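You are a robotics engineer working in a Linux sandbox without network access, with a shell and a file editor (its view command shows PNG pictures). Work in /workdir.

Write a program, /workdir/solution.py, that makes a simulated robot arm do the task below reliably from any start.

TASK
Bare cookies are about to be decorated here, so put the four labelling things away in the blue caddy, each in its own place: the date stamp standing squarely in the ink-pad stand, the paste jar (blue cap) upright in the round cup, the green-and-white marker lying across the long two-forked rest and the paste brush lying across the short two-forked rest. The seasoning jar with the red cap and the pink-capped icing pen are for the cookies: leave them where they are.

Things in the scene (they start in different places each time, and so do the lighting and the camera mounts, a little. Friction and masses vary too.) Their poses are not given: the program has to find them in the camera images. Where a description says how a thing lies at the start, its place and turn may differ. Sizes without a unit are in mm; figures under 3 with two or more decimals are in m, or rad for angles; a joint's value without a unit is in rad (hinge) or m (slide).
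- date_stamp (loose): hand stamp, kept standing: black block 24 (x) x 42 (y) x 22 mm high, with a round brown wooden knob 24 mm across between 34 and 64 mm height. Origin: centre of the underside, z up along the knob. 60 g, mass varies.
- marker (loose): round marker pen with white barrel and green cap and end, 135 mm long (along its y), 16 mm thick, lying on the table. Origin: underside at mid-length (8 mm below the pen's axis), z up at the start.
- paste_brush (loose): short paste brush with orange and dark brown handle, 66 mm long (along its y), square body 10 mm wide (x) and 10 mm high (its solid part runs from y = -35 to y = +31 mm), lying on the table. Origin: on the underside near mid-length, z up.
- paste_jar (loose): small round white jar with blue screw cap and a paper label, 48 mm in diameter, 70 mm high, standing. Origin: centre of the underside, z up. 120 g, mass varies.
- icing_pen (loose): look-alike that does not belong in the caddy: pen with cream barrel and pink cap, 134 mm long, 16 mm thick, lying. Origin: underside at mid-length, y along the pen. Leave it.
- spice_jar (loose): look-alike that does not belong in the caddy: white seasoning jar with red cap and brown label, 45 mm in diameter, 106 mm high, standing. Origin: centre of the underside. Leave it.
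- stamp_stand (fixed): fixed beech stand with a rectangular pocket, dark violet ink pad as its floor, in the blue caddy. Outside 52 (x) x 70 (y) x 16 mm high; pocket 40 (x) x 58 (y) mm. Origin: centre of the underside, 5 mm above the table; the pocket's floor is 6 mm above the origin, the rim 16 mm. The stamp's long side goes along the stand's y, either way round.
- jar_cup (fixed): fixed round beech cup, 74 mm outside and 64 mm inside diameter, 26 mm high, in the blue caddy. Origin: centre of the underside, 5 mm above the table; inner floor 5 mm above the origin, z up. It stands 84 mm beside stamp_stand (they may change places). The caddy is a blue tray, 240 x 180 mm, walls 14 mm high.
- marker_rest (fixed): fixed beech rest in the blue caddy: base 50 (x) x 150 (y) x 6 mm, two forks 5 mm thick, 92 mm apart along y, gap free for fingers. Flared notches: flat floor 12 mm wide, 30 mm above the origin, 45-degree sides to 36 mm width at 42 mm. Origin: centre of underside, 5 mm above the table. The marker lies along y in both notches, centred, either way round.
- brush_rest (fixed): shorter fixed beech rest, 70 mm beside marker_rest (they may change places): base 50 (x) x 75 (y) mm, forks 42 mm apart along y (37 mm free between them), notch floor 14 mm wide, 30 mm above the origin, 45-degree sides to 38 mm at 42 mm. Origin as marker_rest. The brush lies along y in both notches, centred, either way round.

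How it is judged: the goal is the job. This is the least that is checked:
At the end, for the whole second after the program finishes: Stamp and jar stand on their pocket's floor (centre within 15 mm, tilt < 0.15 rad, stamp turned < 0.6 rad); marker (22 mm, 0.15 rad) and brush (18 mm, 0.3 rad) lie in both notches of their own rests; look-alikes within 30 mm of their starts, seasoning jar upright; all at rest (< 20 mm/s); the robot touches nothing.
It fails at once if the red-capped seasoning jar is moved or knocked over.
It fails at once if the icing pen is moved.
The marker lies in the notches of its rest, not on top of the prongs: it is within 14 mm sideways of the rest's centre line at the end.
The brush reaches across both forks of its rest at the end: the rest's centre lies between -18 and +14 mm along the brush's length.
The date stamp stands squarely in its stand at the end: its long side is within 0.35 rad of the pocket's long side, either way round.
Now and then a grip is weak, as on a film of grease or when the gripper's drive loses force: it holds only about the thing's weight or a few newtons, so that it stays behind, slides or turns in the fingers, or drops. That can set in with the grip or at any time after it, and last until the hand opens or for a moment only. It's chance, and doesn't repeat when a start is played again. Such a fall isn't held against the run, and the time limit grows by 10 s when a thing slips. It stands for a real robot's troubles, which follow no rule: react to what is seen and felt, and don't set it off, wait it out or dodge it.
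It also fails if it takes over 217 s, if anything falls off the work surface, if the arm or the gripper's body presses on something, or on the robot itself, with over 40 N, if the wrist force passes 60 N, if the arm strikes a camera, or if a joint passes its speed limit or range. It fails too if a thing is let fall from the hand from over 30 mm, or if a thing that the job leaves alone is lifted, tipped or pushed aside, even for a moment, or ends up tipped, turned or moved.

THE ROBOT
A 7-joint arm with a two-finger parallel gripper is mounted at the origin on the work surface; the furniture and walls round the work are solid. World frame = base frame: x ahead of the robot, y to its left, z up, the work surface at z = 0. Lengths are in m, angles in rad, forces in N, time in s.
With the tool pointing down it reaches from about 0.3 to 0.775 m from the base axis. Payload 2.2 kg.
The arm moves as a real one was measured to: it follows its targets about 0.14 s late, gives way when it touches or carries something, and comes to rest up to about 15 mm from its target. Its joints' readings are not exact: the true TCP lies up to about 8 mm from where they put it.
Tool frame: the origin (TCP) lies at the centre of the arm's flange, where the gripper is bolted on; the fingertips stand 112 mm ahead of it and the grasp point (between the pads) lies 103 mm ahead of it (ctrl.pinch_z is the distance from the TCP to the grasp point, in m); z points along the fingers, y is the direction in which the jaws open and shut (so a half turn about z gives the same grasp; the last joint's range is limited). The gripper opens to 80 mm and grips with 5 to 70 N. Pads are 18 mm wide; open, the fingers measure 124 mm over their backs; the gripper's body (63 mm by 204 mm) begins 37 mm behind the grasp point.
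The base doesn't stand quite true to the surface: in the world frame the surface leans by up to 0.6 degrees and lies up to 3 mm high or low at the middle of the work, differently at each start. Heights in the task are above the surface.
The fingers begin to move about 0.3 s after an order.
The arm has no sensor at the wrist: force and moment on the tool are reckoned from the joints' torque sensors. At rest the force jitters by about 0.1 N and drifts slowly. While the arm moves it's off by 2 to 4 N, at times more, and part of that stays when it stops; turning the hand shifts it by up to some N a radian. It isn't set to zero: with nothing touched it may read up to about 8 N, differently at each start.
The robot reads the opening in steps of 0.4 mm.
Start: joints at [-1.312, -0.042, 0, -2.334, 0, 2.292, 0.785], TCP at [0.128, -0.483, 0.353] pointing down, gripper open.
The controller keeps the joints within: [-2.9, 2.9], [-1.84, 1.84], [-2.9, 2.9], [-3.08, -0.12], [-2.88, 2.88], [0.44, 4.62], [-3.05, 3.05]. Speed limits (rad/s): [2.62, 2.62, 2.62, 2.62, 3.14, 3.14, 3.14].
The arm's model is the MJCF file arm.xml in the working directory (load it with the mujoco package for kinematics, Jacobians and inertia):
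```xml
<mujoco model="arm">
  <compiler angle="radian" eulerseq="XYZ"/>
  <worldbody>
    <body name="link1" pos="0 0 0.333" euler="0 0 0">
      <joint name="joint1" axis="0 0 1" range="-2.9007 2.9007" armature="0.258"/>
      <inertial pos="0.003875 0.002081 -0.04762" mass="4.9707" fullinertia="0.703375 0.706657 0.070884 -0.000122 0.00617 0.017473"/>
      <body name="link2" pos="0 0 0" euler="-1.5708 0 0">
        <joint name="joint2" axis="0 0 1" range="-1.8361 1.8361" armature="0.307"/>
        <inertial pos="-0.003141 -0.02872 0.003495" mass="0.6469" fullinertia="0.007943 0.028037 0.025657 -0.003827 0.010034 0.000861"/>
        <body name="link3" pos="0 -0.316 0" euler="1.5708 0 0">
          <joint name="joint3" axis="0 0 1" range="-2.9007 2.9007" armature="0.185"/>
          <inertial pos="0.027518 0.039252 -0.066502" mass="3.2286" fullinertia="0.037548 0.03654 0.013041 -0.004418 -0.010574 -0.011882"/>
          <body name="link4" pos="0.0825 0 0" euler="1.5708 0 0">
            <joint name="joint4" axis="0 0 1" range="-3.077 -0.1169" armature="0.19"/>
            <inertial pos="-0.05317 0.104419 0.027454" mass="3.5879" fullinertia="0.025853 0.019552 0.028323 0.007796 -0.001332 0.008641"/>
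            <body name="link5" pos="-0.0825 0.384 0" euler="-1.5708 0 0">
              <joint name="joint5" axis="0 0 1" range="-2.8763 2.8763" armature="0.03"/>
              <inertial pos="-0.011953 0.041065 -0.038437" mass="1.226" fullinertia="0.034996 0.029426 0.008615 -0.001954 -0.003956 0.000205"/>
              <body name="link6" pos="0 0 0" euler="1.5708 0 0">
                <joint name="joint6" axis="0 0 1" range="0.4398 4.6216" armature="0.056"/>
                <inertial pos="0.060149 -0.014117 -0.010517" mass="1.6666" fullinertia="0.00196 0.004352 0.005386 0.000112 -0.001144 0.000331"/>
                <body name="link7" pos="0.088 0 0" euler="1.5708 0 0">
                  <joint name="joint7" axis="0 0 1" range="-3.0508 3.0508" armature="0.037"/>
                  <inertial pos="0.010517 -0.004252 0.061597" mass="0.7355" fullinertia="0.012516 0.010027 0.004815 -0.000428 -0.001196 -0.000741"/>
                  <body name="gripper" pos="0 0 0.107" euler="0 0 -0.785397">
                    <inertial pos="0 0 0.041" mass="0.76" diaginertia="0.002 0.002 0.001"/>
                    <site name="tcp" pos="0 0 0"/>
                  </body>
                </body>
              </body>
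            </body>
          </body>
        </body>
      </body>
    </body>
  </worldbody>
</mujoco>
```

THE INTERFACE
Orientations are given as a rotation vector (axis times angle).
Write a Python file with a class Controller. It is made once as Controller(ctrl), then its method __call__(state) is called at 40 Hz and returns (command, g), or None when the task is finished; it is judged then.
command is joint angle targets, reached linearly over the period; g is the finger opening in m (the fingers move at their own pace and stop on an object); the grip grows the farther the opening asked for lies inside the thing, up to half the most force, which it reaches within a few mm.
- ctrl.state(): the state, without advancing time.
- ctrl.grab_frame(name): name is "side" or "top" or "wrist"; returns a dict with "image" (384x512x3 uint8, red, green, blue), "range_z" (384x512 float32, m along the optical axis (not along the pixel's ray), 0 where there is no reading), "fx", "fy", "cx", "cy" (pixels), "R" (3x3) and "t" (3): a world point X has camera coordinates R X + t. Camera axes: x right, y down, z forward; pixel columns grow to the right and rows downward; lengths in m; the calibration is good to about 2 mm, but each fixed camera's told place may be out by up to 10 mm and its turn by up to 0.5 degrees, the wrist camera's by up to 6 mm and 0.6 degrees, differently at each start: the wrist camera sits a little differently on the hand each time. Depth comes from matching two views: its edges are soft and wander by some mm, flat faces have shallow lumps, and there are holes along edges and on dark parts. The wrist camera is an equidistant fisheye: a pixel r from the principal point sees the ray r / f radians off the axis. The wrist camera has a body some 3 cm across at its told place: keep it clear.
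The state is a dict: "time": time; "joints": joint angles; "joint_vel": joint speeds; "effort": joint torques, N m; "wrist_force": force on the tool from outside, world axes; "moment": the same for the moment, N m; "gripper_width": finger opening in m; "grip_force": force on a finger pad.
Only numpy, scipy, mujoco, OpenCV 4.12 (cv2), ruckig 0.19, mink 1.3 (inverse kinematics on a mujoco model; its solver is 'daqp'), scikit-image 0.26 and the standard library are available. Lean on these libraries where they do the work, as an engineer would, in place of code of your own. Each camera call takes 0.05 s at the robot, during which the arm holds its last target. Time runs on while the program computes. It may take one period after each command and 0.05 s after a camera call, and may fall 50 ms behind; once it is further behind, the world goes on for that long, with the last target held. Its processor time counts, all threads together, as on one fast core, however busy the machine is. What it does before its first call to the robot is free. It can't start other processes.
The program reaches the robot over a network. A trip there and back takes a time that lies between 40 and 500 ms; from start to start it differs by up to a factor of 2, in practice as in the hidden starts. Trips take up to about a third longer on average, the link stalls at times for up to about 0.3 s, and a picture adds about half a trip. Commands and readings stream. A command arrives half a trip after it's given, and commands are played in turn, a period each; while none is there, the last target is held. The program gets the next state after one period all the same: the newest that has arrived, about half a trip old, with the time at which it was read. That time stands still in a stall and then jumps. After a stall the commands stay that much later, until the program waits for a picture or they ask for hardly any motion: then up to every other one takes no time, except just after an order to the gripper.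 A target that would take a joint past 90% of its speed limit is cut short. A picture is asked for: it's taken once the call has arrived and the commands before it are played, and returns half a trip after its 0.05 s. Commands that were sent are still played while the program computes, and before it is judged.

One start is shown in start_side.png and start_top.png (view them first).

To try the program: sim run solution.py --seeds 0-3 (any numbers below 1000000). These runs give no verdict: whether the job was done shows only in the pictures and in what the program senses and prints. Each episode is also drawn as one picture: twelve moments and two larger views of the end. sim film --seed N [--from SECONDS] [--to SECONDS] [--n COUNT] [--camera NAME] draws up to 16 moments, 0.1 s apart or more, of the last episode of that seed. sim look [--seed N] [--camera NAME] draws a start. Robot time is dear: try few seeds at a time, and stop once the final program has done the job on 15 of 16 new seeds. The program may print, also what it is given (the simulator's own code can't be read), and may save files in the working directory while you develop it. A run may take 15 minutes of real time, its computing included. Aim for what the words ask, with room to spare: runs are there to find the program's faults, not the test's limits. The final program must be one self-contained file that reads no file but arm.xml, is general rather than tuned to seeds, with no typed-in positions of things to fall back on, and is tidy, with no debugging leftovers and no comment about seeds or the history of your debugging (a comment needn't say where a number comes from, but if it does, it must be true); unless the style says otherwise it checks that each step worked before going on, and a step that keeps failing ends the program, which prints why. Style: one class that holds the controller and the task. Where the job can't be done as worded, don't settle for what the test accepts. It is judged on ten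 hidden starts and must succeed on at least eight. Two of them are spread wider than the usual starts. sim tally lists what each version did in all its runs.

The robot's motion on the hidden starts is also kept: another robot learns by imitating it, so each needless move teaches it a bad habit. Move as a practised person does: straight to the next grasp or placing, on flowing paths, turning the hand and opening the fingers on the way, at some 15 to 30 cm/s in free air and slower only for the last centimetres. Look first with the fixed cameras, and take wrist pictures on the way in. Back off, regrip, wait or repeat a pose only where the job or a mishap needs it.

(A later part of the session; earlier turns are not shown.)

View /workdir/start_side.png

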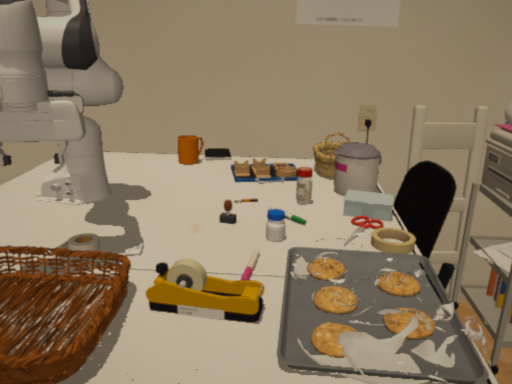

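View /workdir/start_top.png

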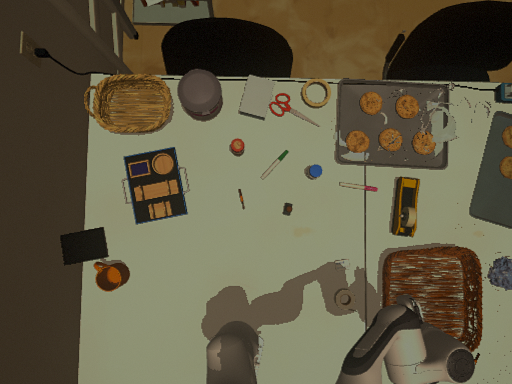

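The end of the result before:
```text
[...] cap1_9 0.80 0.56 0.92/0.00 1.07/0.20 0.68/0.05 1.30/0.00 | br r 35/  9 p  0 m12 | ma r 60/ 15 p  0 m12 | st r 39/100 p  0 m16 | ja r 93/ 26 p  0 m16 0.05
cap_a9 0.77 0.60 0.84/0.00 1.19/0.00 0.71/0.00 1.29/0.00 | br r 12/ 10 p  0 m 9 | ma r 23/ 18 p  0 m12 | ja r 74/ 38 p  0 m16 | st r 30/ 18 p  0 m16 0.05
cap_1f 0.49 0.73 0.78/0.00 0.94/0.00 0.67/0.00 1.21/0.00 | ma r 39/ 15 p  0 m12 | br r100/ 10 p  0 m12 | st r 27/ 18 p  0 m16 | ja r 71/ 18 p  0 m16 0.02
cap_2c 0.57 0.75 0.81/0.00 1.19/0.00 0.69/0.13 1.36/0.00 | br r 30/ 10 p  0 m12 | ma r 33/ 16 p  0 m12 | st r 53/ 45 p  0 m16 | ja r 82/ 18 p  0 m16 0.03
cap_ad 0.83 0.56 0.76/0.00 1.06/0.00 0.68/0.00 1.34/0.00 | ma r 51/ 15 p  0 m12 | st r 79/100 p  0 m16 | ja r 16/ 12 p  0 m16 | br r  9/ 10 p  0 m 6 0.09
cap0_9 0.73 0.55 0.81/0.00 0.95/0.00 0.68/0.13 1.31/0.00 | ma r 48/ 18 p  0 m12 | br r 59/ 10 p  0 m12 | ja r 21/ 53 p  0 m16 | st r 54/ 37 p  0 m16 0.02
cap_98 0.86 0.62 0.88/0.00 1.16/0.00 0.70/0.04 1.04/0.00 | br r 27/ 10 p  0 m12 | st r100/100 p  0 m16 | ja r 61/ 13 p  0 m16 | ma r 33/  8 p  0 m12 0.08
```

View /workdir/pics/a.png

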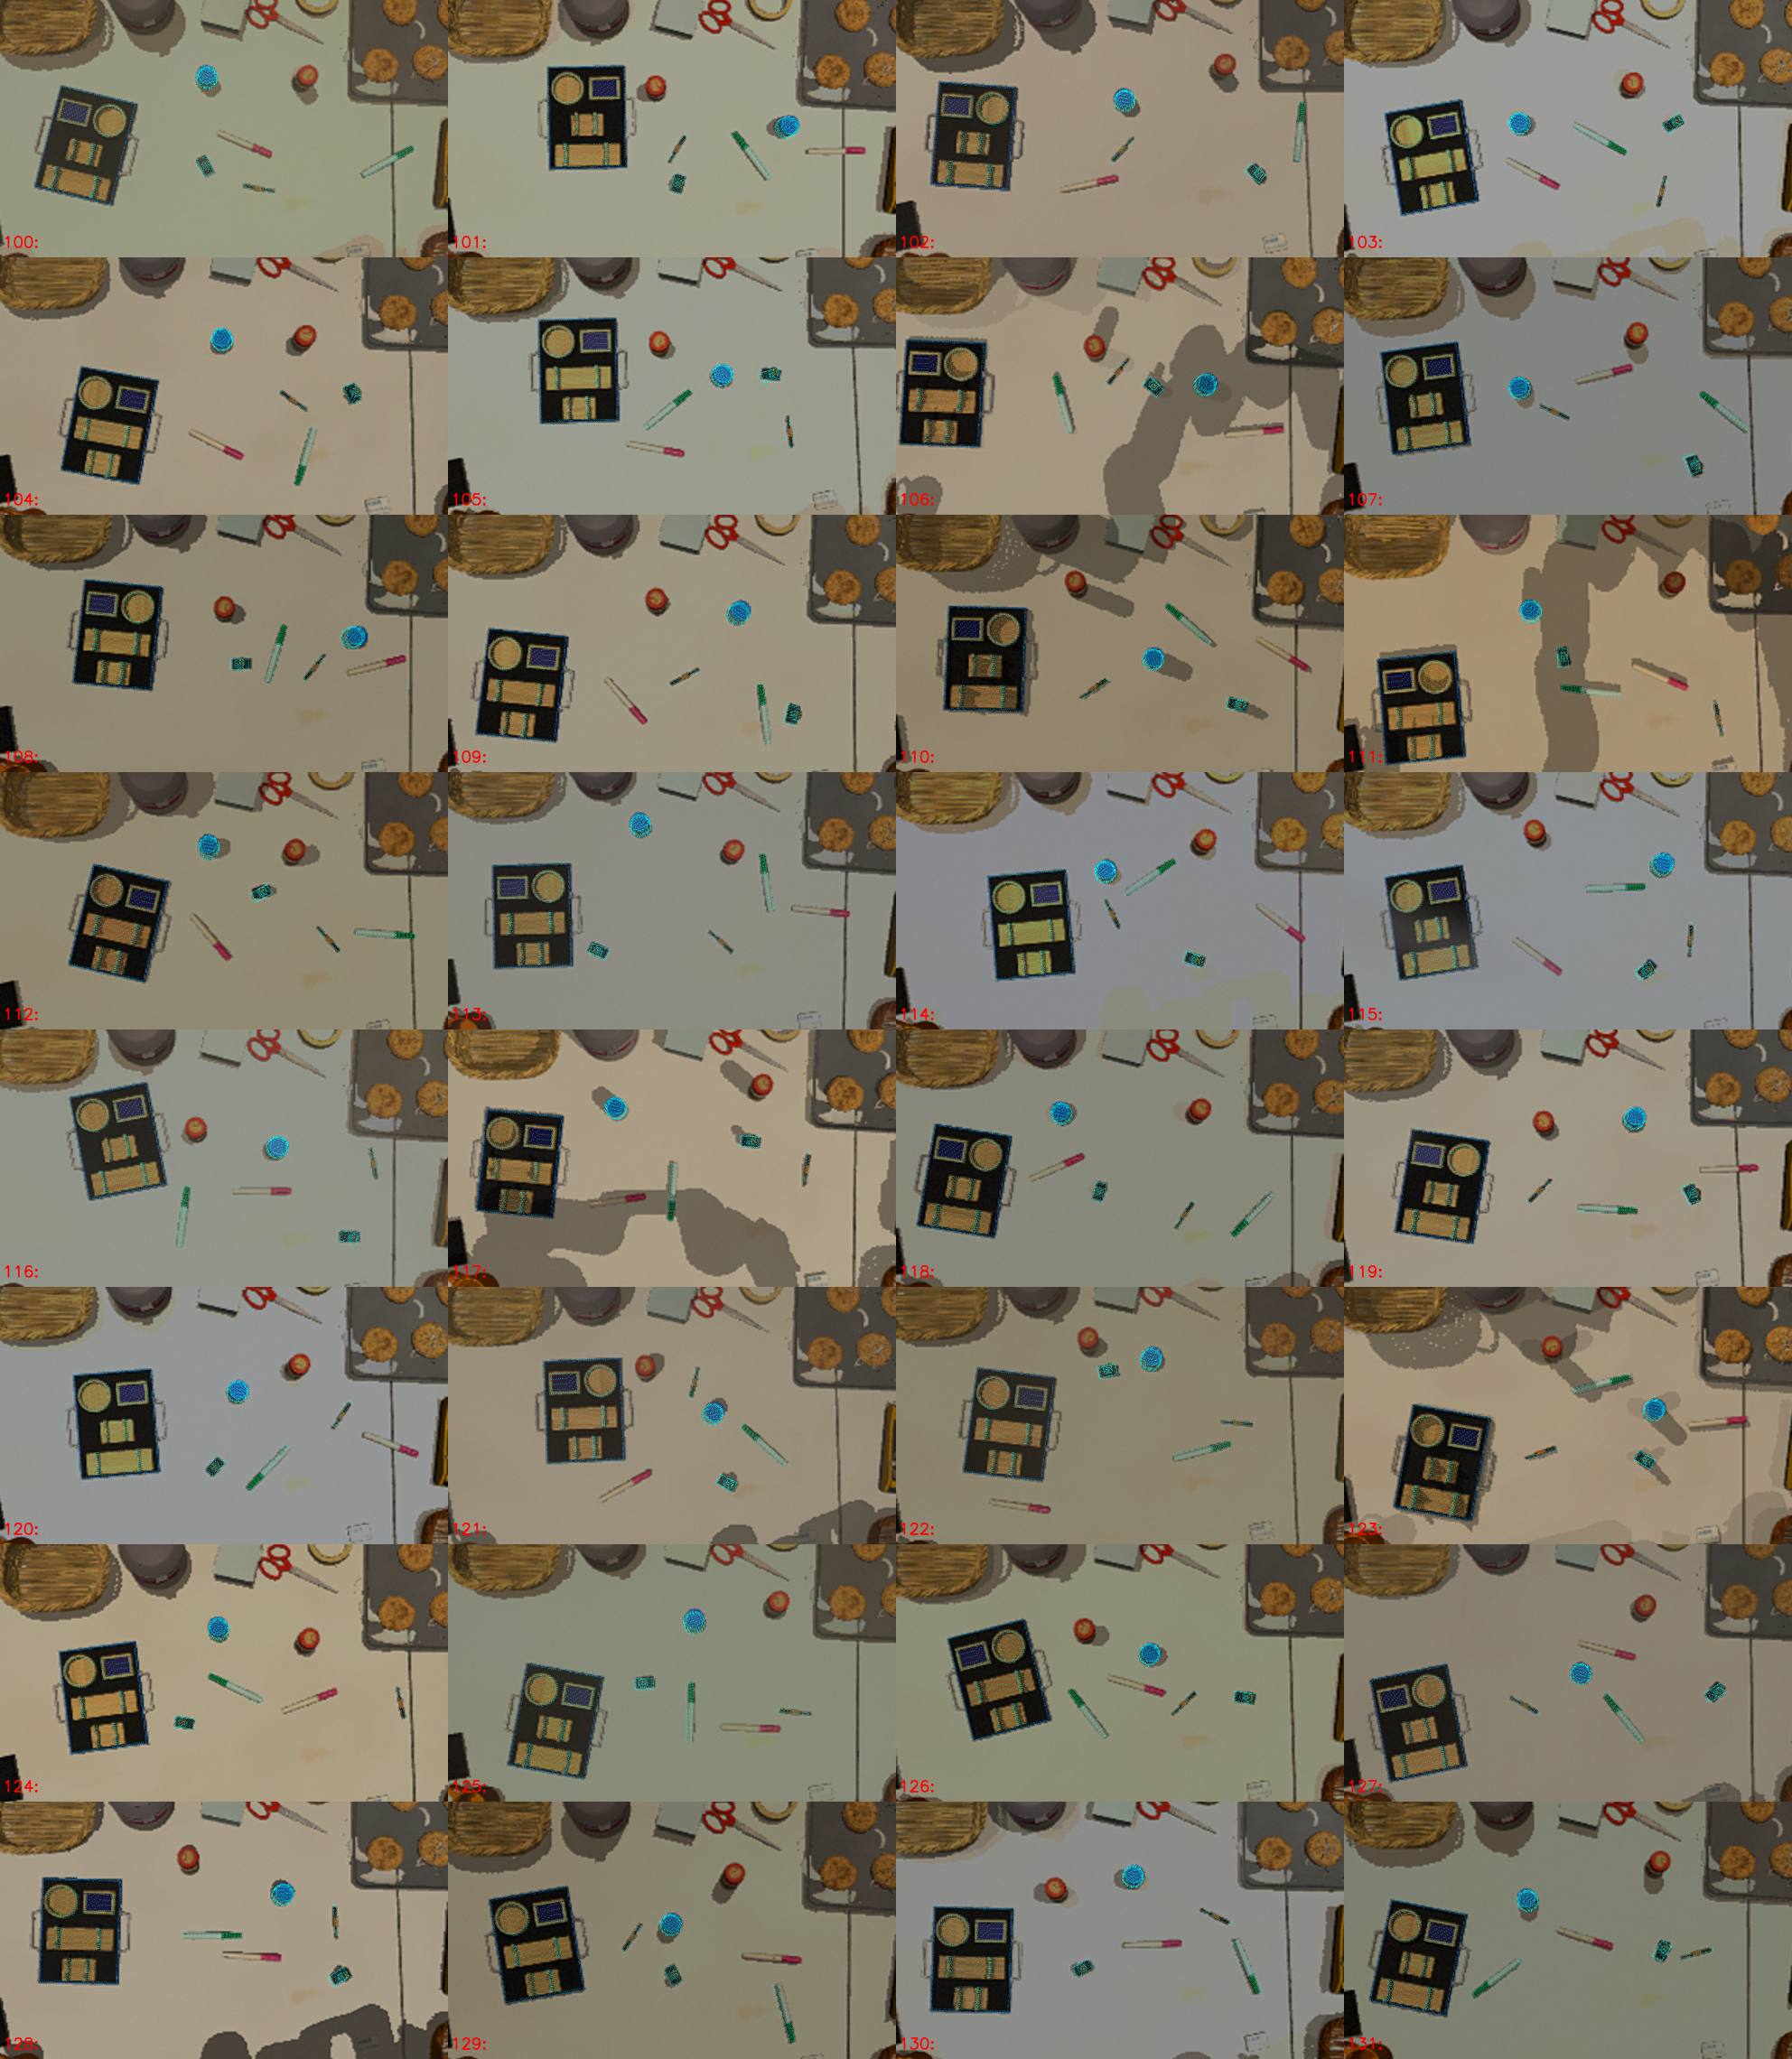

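```bash
cd /workdir; python - <<'E'
import sys; sys.path.insert(0,'dev'); from ed import Ed
r=Ed()
r.between('    def plan_grasp(','    def plan_placing','''    def grasp_options(self, thing, aimed):
        """(cost, hand pose, width of the thing between the pads) for every way to take it, cheapest first."""
        position, frame = thing.pose
        axis = frame[:, thing.axis]
        toppled = thing.axis == 2 and axis[2] < 0.98
        if thing.axis == 2 and not toppled:
            yaws = self.pose[3] + np.radians(np.arange(0, 360, 15))
        else:
            yaws = heading(axis) + np.array([0, np.pi])
        pitches = np.radians([0, -15, 15, -30, 30] + [-40, 40, -50, 50] * bool(toppled))
        ways = [(*way, thing.width) for way in product(yaws, pitches, thing.slides)]
        if thing.endwise and abs(axis[2]) < 0.1:
            ways += [(yaw + np.pi / 2, 0.0, 0.0, thing.endwise) for yaw in yaws]

        options = []
        for yaw, pitch, slide, width in ways:
            centre = position + (thing.grip + slide) * axis
            yaw = self.wrist_yaw(centre, yaw, aimed)
            if yaw is None:
                continue
            lowest = self.tip_depth(pitch) + 0.0015
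            centre[2] = max(centre[2] + (lowest - thing.rest) * (thing.axis == 0), lowest)
            cost = self.turning(yaw - self.pose[3], aimed) + 5 * abs(pitch) + 50 * abs(slide)
            options.append((cost + 1.5 * (width != thing.width), np.r_[centre, yaw, pitch], width))
        return sorted(options, key=lambda option: option[0])

    def plan_grasp(self, thing, points, aimed=False):
        """The cheapest grasp in turning, tilting and crowding, counting the placing that follows."""
        points = self.around(points, thing.pose[0])
        at_caddy = self.around(self.obstacles([thing]), self.caddy.pose[0])
        gaps = np.array((0.024, 0.018, 0.012, 0.008) if thing.axis == 0 else (0.032, 0.022, 0.014))
        best = SimpleNamespace(cost=np.inf, clearance=UNREACHABLE)
        for cost, pose, width in self.grasp_options(thing, aimed):
            if cost >= best.cost:
                break
            openings = np.minimum(width + gaps, FULL_OPENING)
            rooms = np.array([self.clearance(pose, opening, points) for opening in openings])
            tightness = self.crowding(rooms) + 0.04 / (openings - width) - 0.04 / gaps[0]
            k = tightness.argmin()
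            cost += tightness[k]
            if cost >= best.cost or not self.reachable(pose):
                continue
            hold = self.hold_of(thing, thing.pose, hand_frame(pose))
            cost += self.plan_placing(thing, hold, width, at_caddy, pose[3]).cost
            if cost < best.cost:
                best = SimpleNamespace(cost=cost, clearance=rooms[k], pose=pose, width=width, opening=openings[k])
        return best

    @staticmethod
    def hold_of(thing, pose, hand):
        """A thing's pose in the hand, where the pads have centred it and squared up its axis."""
        position, frame = to_local(pose[0], hand), hand[1].T @ pose[1]
        axis = frame[:, thing.axis]
        squared = axis * ((0, 1, 0) if abs(axis[1]) > 0.7 else (1, 0, 1))
        return position * (1, 0, 1), Rotation.align_vectors(squared, axis)[0].as_matrix() @ frame

''')
r.between('''
    @staticmethod
    def note_hold''','''
    def see_in_place''','')
r('self.note_hold(thing, pose, view.hand)','thing.in_hand = self.hold_of(thing, pose, view.hand)')
r('self.note_hold(thing, pose, hand_frame(self.measured_pose()))','thing.in_hand = self.hold_of(thing, pose, hand_frame(self.measured_pose()))')
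r('def plan_placing(self, thing, in_hand, points,','def plan_placing(self, thing, in_hand, width, points,')
r('''        x, _, z = in_hand[1][:, thing.axis] * (1, -1, -1)''','''        x, y, z = in_hand[1][:, thing.axis] * (1, -1, -1)''')
r('if abs(pitch) < 0.06:','if abs(pitch) < 0.06 or abs(y) > 0.7:')
r('yaws = [y for y in (self.wrist_yaw(seat, yaw, aimed) for yaw in yaws) if y is not None]','yaws = [yaw for yaw in (self.wrist_yaw(seat, yaw, aimed) for yaw in yaws) if yaw is not None]')
r('key=lambda y: abs(y - from_yaw)','key=lambda yaw: abs(yaw - from_yaw)')
r('self.clearance(pose, thing.width + RELEASE_GAP, points)','self.clearance(pose, release_opening(width), points)')
r('clearance=UNREACHABLE, pose=self.pose)','clearance=UNREACHABLE)')
r('''plan = self.plan_placing(thing, thing.in_hand, self.obstacles([thing]), self.pose[3])''','''plan = self.plan_placing(thing, thing.in_hand, width, self.obstacles([thing]), self.pose[3])''')
r('''plan = self.plan_placing(thing, thing.in_hand, self.obstacles([thing]), self.pose[3], aimed=True)''','''plan = self.plan_placing(thing, thing.in_hand, width, self.obstacles([thing]), self.pose[3], aimed=True)''')
r('''    def place(self, thing):
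''','''    def place(self, thing):
        width = thing.grasp.width
''')
r('RELEASE_GAP = 0.022\n','FULL_OPENING = 0.08\n')
r('self.opening = 0.08\n','self.opening = FULL_OPENING\n')
r('''def thin_out(''','''def release_opening(width):
    return min(width + 0.022, FULL_OPENING)


def thin_out(''')
r('self.open_fingers(thing.width + RELEASE_GAP)','self.open_fingers(release_opening(thing.grasp.width))')
r('self.opening = thing.width + RELEASE_GAP','self.opening = thing.grasp.opening')
r('''        self.opening = plan.opening
        if not''','''        self.opening, thing.grasp = plan.opening, plan
        if not''')
r('self.grip(thing, plan.opening)','self.grip(thing)')
r('self.held, thing.grasp = thing, plan.pose','self.held = thing')
r('''    def grip(self, thing, opening):
        """Close the fingers; true once they press firmly on something as wide as the thing."""
''','''    def grip(self, thing):
        """Close the fingers; true once they press firmly on something as wide as the thing."""
        opening = thing.grasp.opening
''')
r('["gripper_width"] / thing.width - 1','["gripper_width"] / thing.grasp.width - 1')
r('hand_frame(thing.grasp))','hand_frame(thing.grasp.pose))')
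r('self.travel(thing.grasp + ','self.travel(thing.grasp.pose + ')
r('self.lower(thing.grasp + ','self.lower(thing.grasp.pose + ')
r('0.5 * self.held.width','0.5 * self.held.grasp.width')
r('width = self.held.width if self.held','width = self.held.grasp.width if self.held')
r('slides=(0, -0.012, 0.012, -0.024, 0.024))','slides=(0, -0.012, 0.012, -0.024, 0.024, -0.062, 0.062))')
r('rest=0.005, grip=0.0, slides=(0,))','rest=0.005, grip=0.0, endwise=0.066)')
r('grip=0.049, slides=(0,))','grip=0.049)');r('grip=0.043, slides=(0,))','grip=0.043)')
r('def make_thing(name, parts, surface=None, **facts):','def make_thing(name, parts, surface=None, slides=(0,), endwise=None, **facts):')
r('''place on the axis to hold it by, and `slides` are the shifts from there that its seat allows.''','''place on the axis to hold it by, and `slides` are the shifts from there that its seat allows.
    `endwise` is the solid length of a bar short enough to be taken by its two ends.''')
r('disturbed=False, attempts=0, **facts)','disturbed=False, attempts=0, slides=slides, endwise=endwise, **facts)')
r('''        lack = max(GRASP_CLEARANCE - clearance, 0) / 0.006''','''        lack = np.maximum(GRASP_CLEARANCE - clearance, 0) / 0.005''')
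r('if axis @ hand[1][:, 0] > 0 else','if axis @ hand[1][:, 0] > -0.5 else')
r('''        filled = cv2.blur(depth, (7, 7)) / np.maximum(cv2.blur(known, (7, 7)), 1e-3)
        depth = cv2.medianBlur(np.where(known > 0, depth, filled), 3)
''','''        for size in ((5, 5), (31, 31)):
            around = cv2.blur(known, size)
            filled = cv2.blur(depth, size) / np.maximum(around, 1e-3)
            depth = np.where((known == 0) & (around > 0.1), filled, depth)
            known = (depth > 0).astype(np.float32)
        depth = cv2.medianBlur(depth, 3)
''')
r('''        if score < 0.4:
            return "caddy"''','''        if score < 0.25:
            return "caddy"''')
r('''        for other in self.put_away:
            keep &= other.shape(to_local(view.points, other.pose)) > 0.005
        if near is not None:
            keep &= np.linalg.norm(view.points - near[0], axis=1) < 0.13
        rest = self.subset(view, keep)
''','''        if near is not None:
            keep &= np.linalg.norm(view.points - near[0], axis=1) < 0.13
        for other in self.things if thing.disturbed else self.put_away:
            if other is not thing:
                keep[keep] = other.shape(to_local(view.points[keep], other.pose)) > 0.005
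        rest = self.subset(view, keep)
        if thing.disturbed:
            apart = KDTree(self.clutter).query(rest.points, distance_upper_bound=0.007)[0] > 0.007
            rest.tints[thing.parts[0][0]] *= apart
''')
t=Ed('dev/tail.py')
t('def grip(s,t,o):','def grip(s,t):'); t('super().grip(t,o)','super().grip(t)')
t('def plan_placing(s,t,h,p,y','def plan_placing(s,t,h,w,p,y');t('super().plan_placing(t,h,p','super().plan_placing(t,h,w,p')
t("if aimed: s.say(f'   place","if aimed and r.clearance>-1: s.say(f'   place");t("if aimed: s.say(f'   grasp","if aimed and r.clearance>-1: s.say(f'   grasp")
t=Ed('dev/plan.py')
t('c.note_hold(t,t.pose,h)','t.in_hand=c.hold_of(t,t.pose,h)'); t('t.in_hand,c.obs','t.in_hand,pl.width,c.obs'); t("m{(pl.opening-t.width)*500:2.0f}'","m{(pl.opening-pl.width)*500:2.0f} s{t.in_hand[0][0]*1000*(t.axis==0):3.0f}'")
E
export OMP_NUM_THREADS=1 OPENBLAS_NUM_THREADS=1; python dev/plan.py
```

```text
100:   0.45 0.73 0.81/0.00 1.11/0.00 0.56/0.02 1.13/0.00 | ma r 27/ 16 p  0 m12 s -0 | br r 33/ 10 p  0 m12 s  0 | st r 80/ 41 p  0 m16 s -0 | ja r 48/ 19 p  0 m16 s  0 0.06
101:   0.57 0.42 0.90/0.00 1.02/0.00 0.77/0.02 1.34/0.00 | br r 30/ 10 p  0 m12 s  0 | st r 94/ 20 p  0 m16 s  0 | ja r100/ 19 p  0 m16 s  0 | ma r 42/ 18 p  0 m12 s  0 0.32
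102:   0.49 0.70 0.95/0.00 1.12/0.06 0.73/0.07 1.06/0.00 | ma r 20/ 16 p  0 m12 s  0 | br r 35/ 10 p  0 m12 s  0 | st r100/ 18 p  0 m16 s  0 | ja r 95/ 25 p  0 m16 s  0 0.01
103:   0.82 0.58 0.83/0.00 1.06/0.00 0.67/0.15 1.20/0.00 | br r 51/ 10 p  0 m12 s  0 | ma r  6/ 15 p  0 m12 s  0 | st r 20/ 68 p  0 m16 s  0 | ja r 73/ 28 p  0 m16 s  0 0.07
104:   0.49 0.27 0.82/0.00 1.03/0.00 0.63/0.00 1.28/0.00 | ma r 52/ 15 p  0 m12 s  0 | br r 15/  9 p-15 m12 s -2 | st r 60/100 p  0 m16 s  0 | ja r 70/ 19 p  0 m16 s -0 0.05
105:   0.87 0.57 0.92/0.00 1.02/0.00 0.76/0.01 1.32/0.00 | br r 38/ 10 p  0 m12 s  0 | ma r 25/ 15 p  0 m12 s  0 | st r 45/  9 p  0 m16 s  0 | ja r 47/ 11 p  0 m16 s  0 0.01
106:   0.54 0.81 0.87/0.00 1.03/0.00 0.50/0.14 1.36/0.00 | br r-14/  7 p-30 m12 s -4 | ma r 42/ 15 p  0 m12 s  0 | ja r 48/ 12 p  0 m16 s  0 | st r 48/ 21 p  0 m16 s  0 0.07
107:   0.76 0.61 0.81/0.00 1.07/0.11 0.68/0.00 1.21/0.00 | ma r 28/ 18 p  0 m12 s  0 | br r 34/ 10 p  0 m12 s  0 | st r100/ 53 p  0 m16 s  0 | ja r 82/ 14 p  0 m16 s  0 0.02
108:   0.53 0.83 0.75/0.00 1.11/0.00 0.63/0.00 1.30/0.00 | ma r 15/ 13 p  0 m12 s-12 | st r 21/ 16 p  0 m16 s -0 | br r 45/ 10 p  0 m12 s  0 | ja r100/ 12 p  0 m16 s  0 0.06
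109:   0.90 0.59 0.87/0.00 1.08/0.00 0.69/0.17 1.38/0.00 | ma r 31/  4 p  0 m12 s-62 | br r 48/ 10 p  0 m12 s -0 | st r100/100 p  0 m16 s  0 | ja r 64/ 13 p  0 m16 s  0 0.09
110:   0.52 0.70 0.84/0.00 1.15/0.00 0.71/0.10 1.24/0.00 | ma r 15/  4 p  0 m12 s 62 | br r 88/ 10 p  0 m12 s  0 | st r100/ 33 p  0 m16 s  0 | ja r100/ 19 p  0 m16 s  0 0.11
111:   0.55 0.88 0.91/0.00 1.15/0.00 0.59/0.35 1.35/0.00 | br r 61/ 10 p  0 m12 s  0 | ma r 32/ 15 p  0 m12 s  0 | st r 23/100 p  0 m16 s  0 | ja r 38/ 14 p  0 m16 s  0 0.02
112:   0.80 0.56 0.79/0.00 1.01/0.00 0.56/0.03 1.37/0.00 | ma r 51/ 15 p  0 m12 s  0 | br r 78/ 10 p  0 m12 s -0 | st r 22/ 87 p  0 m16 s -0 | ja r 25/ 12 p  0 m16 s  0 0.06
113:   0.30 0.47 0.88/0.00 1.08/0.00 0.59/0.21 1.21/0.00 | ma r 20/ 15 p  0 m12 s  0 | br r 86/ 10 p  0 m12 s  0 | st r 68/ 52 p  0 m16 s  0 | ja r 15/ 13 p  0 m16 s  0 0.03
114:   0.88 0.60 0.87/0.00 1.04/0.22 0.63/0.00 0.94/0.00 | ma r 15/ 15 p  0 m12 s -0 | st r100/ 64 p  0 m16 s  0 | ja r 77/ 13 p  0 m16 s  0 | br r 19/ 10 p  0 m12 s -0 0.05
115:   0.80 0.60 0.79/0.00 0.93/0.00 0.62/0.00 1.47/0.00 | br r 33/ 10 p  0 m12 s  0 | st r100/ 44 p  0 m16 s  0 | ja r100/ 44 p  0 m16 s  0 | ma r 88/ 18 p  0 m12 s  0 0.03
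116:   0.74 0.58 0.75/0.00 1.07/0.00 0.73/0.00 1.32/0.00 | br r 34/ 10 p  0 m12 s -0 | ma r 29/ 18 p  0 m12 s  0 | st r100/ 13 p  0 m16 s  0 | ja r 91/  9 p  0 m16 s -0 0.01
117:   0.89 0.61 0.72/0.00 1.11/0.00 0.64/0.05 1.40/0.00 | br r 28/ 10 p  0 m12 s -0 | ma r 25/ 15 p  0 m12 s  0 | st r 14/ 32 p  0 m16 s  0 | ja r 17/ 23 p  0 m16 s  0 0.03
118:   0.28 0.43 0.86/0.00 0.91/0.00 0.64/0.05 1.24/0.00 | ma r 55/ 16 p  0 m12 s -0 | br r 90/ 10 p  0 m12 s  0 | st r 84/ 62 p  0 m16 s  0 | ja r 22/ 13 p  0 m16 s  0 0.03
119:   0.35 0.47 0.84/0.00 1.00/0.00 0.73/0.03 1.37/0.00 | ma r 86/ 16 p  0 m12 s  0 | br r 48/ 10 p  0 m12 s  0 | st r100/ 56 p  0 m16 s  0 | ja r 92/ 17 p  0 m16 s  0 0.04
120:   0.79 0.56 0.71/0.00 1.00/0.00 0.60/0.02 1.28/0.00 | br r 24/ 10 p  0 m12 s -0 | ma r 39/ 18 p  0 m12 s  0 | st r 90/ 69 p  0 m16 s  0 | ja r 39/ 42 p  0 m16 s  0 0.02
121:   0.62 0.81 0.67/0.00 0.96/0.00 0.77/0.08 1.25/0.00 | ma r 11/ 15 p  0 m12 s -0 | st r 42/ 33 p  0 m16 s  0 | ja r 56/ 15 p  0 m16 s  0 | br r 44/  0 p  0 m 7 s  0 0.18
122:   0.81 0.58 0.99/0.00 1.05/0.00 0.65/0.02 1.16/0.00 | ma r 48/ 15 p  0 m12 s  0 | br r 38/ 10 p  0 m12 s -0 | ja r 32/ 12 p  0 m16 s  0 | st r 14/ 16 p  0 m16 s  0 0.11
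123:   0.78 0.60 0.83/0.00 1.14/0.00 0.65/0.26 1.24/0.00 | ma r 39/ 18 p  0 m12 s  0 | br r 71/ 10 p  0 m12 s  0 | st r 17/100 p  0 m16 s  0 | ja r100/ 42 p  0 m16 s  0 0.06
124:   0.77 0.50 0.94/0.00 1.13/0.09 0.59/0.14 1.13/0.00 | br r 15/ 10 p  0 m12 s  0 | ma r 31/ 15 p  0 m12 s  0 | st r 80/ 48 p  0 m16 s  0 | ja r 37/ 13 p  0 m16 s  0 0.02
125:   0.76 0.57 0.78/0.00 1.10/0.00 0.66/0.05 1.21/0.00 | br r 22/ 10 p  0 m12 s  0 | ma r 19/ 18 p  0 m12 s  0 | st r 64/100 p  0 m16 s  0 | ja r 41/ 47 p  0 m16 s  0 0.03
126:   0.59 0.83 0.86/0.00 1.07/0.00 0.72/0.05 1.24/0.00 | ma r 37/ 15 p  0 m12 s  0 | st r100/ 38 p  0 m16 s  0 | ja r 39/ 13 p  0 m16 s  0 | br r 24/ 10 p  0 m12 s  0 0.02
127:   0.48 0.68 0.94/0.00 1.03/0.00 0.73/0.11 1.37/0.00 | ma r 24/ 16 p  0 m12 s -0 | br r 24/ 10 p  0 m12 s  0 | st r100/100 p  0 m16 s  0 | ja r 78/ 14 p  0 m16 s  0 0.01
128:   0.78 0.56 0.88/0.00 0.97/0.00 0.69/0.11 1.24/0.00 | br r 14/ 10 p  0 m12 s -0 | ma r 39/ 15 p  0 m12 s  0 | st r100/ 62 p  0 m16 s -0 | ja r100/ 17 p  0 m16 s  0 0.01
129:   0.86 0.63 0.81/0.00 1.04/0.00 0.68/0.02 1.25/0.00 | ma r 66/ 15 p  0 m12 s  0 | br r 12/ 10 p  0 m12 s  0 | st r 17/ 78 p  0 m16 s  0 | ja r 66/ 14 p  0 m16 s  0 0.03
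130:   0.81 0.56 1.04/0.00 0.99/0.30 0.70/0.12 1.30/0.00 | ma r 68/ 15 p  0 m12 s -0 | br r 36/ 10 p  0 m12 s -0 | st r 54/ 56 p  0 m16 s  0 | ja r 55/ 18 p  0 m16 s  0 0.02
131:   0.72 0.51 0.75/0.00 1.02/0.21 0.75/0.03 1.21/0.00 | br r 37/ 10 p  0 m12 s -0 | ma r 34/ 18 p  0 m12 s  0 | st r 67/ 93 p  0 m16 s  0 | ja r 72/ 16 p  0 m16 s  0 0.04
cap1_9 0.80 0.57 0.92/0.00 1.07/0.20 0.68/0.05 1.30/0.00 | br r 35/  9 p  0 m12 s  0 | ma r 60/ 15 p  0 m12 s  0 | st r 39/100 p  0 m16 s  0 | ja r 93/ 26 p  0 m16 s -0 0.04
cap_a9 0.74 0.60 0.84/0.00 1.19/0.00 0.71/0.00 1.29/0.00 | br r 12/ 10 p  0 m 9 s  0 | ma r 23/ 18 p  0 m12 s  0 | ja r 74/ 37 p  0 m16 s  0 | st r 30/ 18 p  0 m16 s  0 0.03
cap_1f 0.53 0.76 0.78/0.00 0.94/0.00 0.69/0.03 1.21/0.00 | ma r 39/ 15 p  0 m12 s  0 | br r100/ 10 p  0 m12 s  0 | st r 30/ 18 p  0 m16 s  0 | ja r 72/ 25 p  0 m16 s  0 0.01
cap_2c 0.59 0.76 0.81/0.00 1.19/0.00 0.69/0.14 1.36/0.00 | br r 30/ 10 p  0 m12 s  0 | ma r 33/ 16 p  0 m12 s -0 | st r 54/ 45 p  0 m16 s  0 | ja r 82/ 18 p  0 m16 s  0 0.02
cap_ad 0.82 0.57 0.76/0.00 1.06/0.00 0.67/0.00 1.34/0.00 | ma r 51/ 15 p  0 m12 s  0 | st r 79/100 p  0 m16 s  0 | ja r 16/ 12 p  0 m16 s  0 | br r  9/ 10 p  0 m 6 s  0 0.12
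cap0_9 0.70 0.55 0.82/0.00 0.95/0.00 0.66/0.13 1.31/0.00 | ma r 48/ 18 p  0 m12 s  0 | br r 59/ 10 p  0 m12 s -0 | ja r 21/ 53 p  0 m16 s  0 | st r 73/ 16 p  0 m16 s  0 0.02
cap_98 0.86 0.65 0.89/0.00 1.16/0.00 0.67/0.02 1.04/0.00 | br r 28/ 10 p  0 m12 s  0 | ma r 22/ 11 p  0 m12 s-24 | st r100/100 p  0 m16 s  0 | ja r 59/ 14 p  0 m16 s  0 0.05
```

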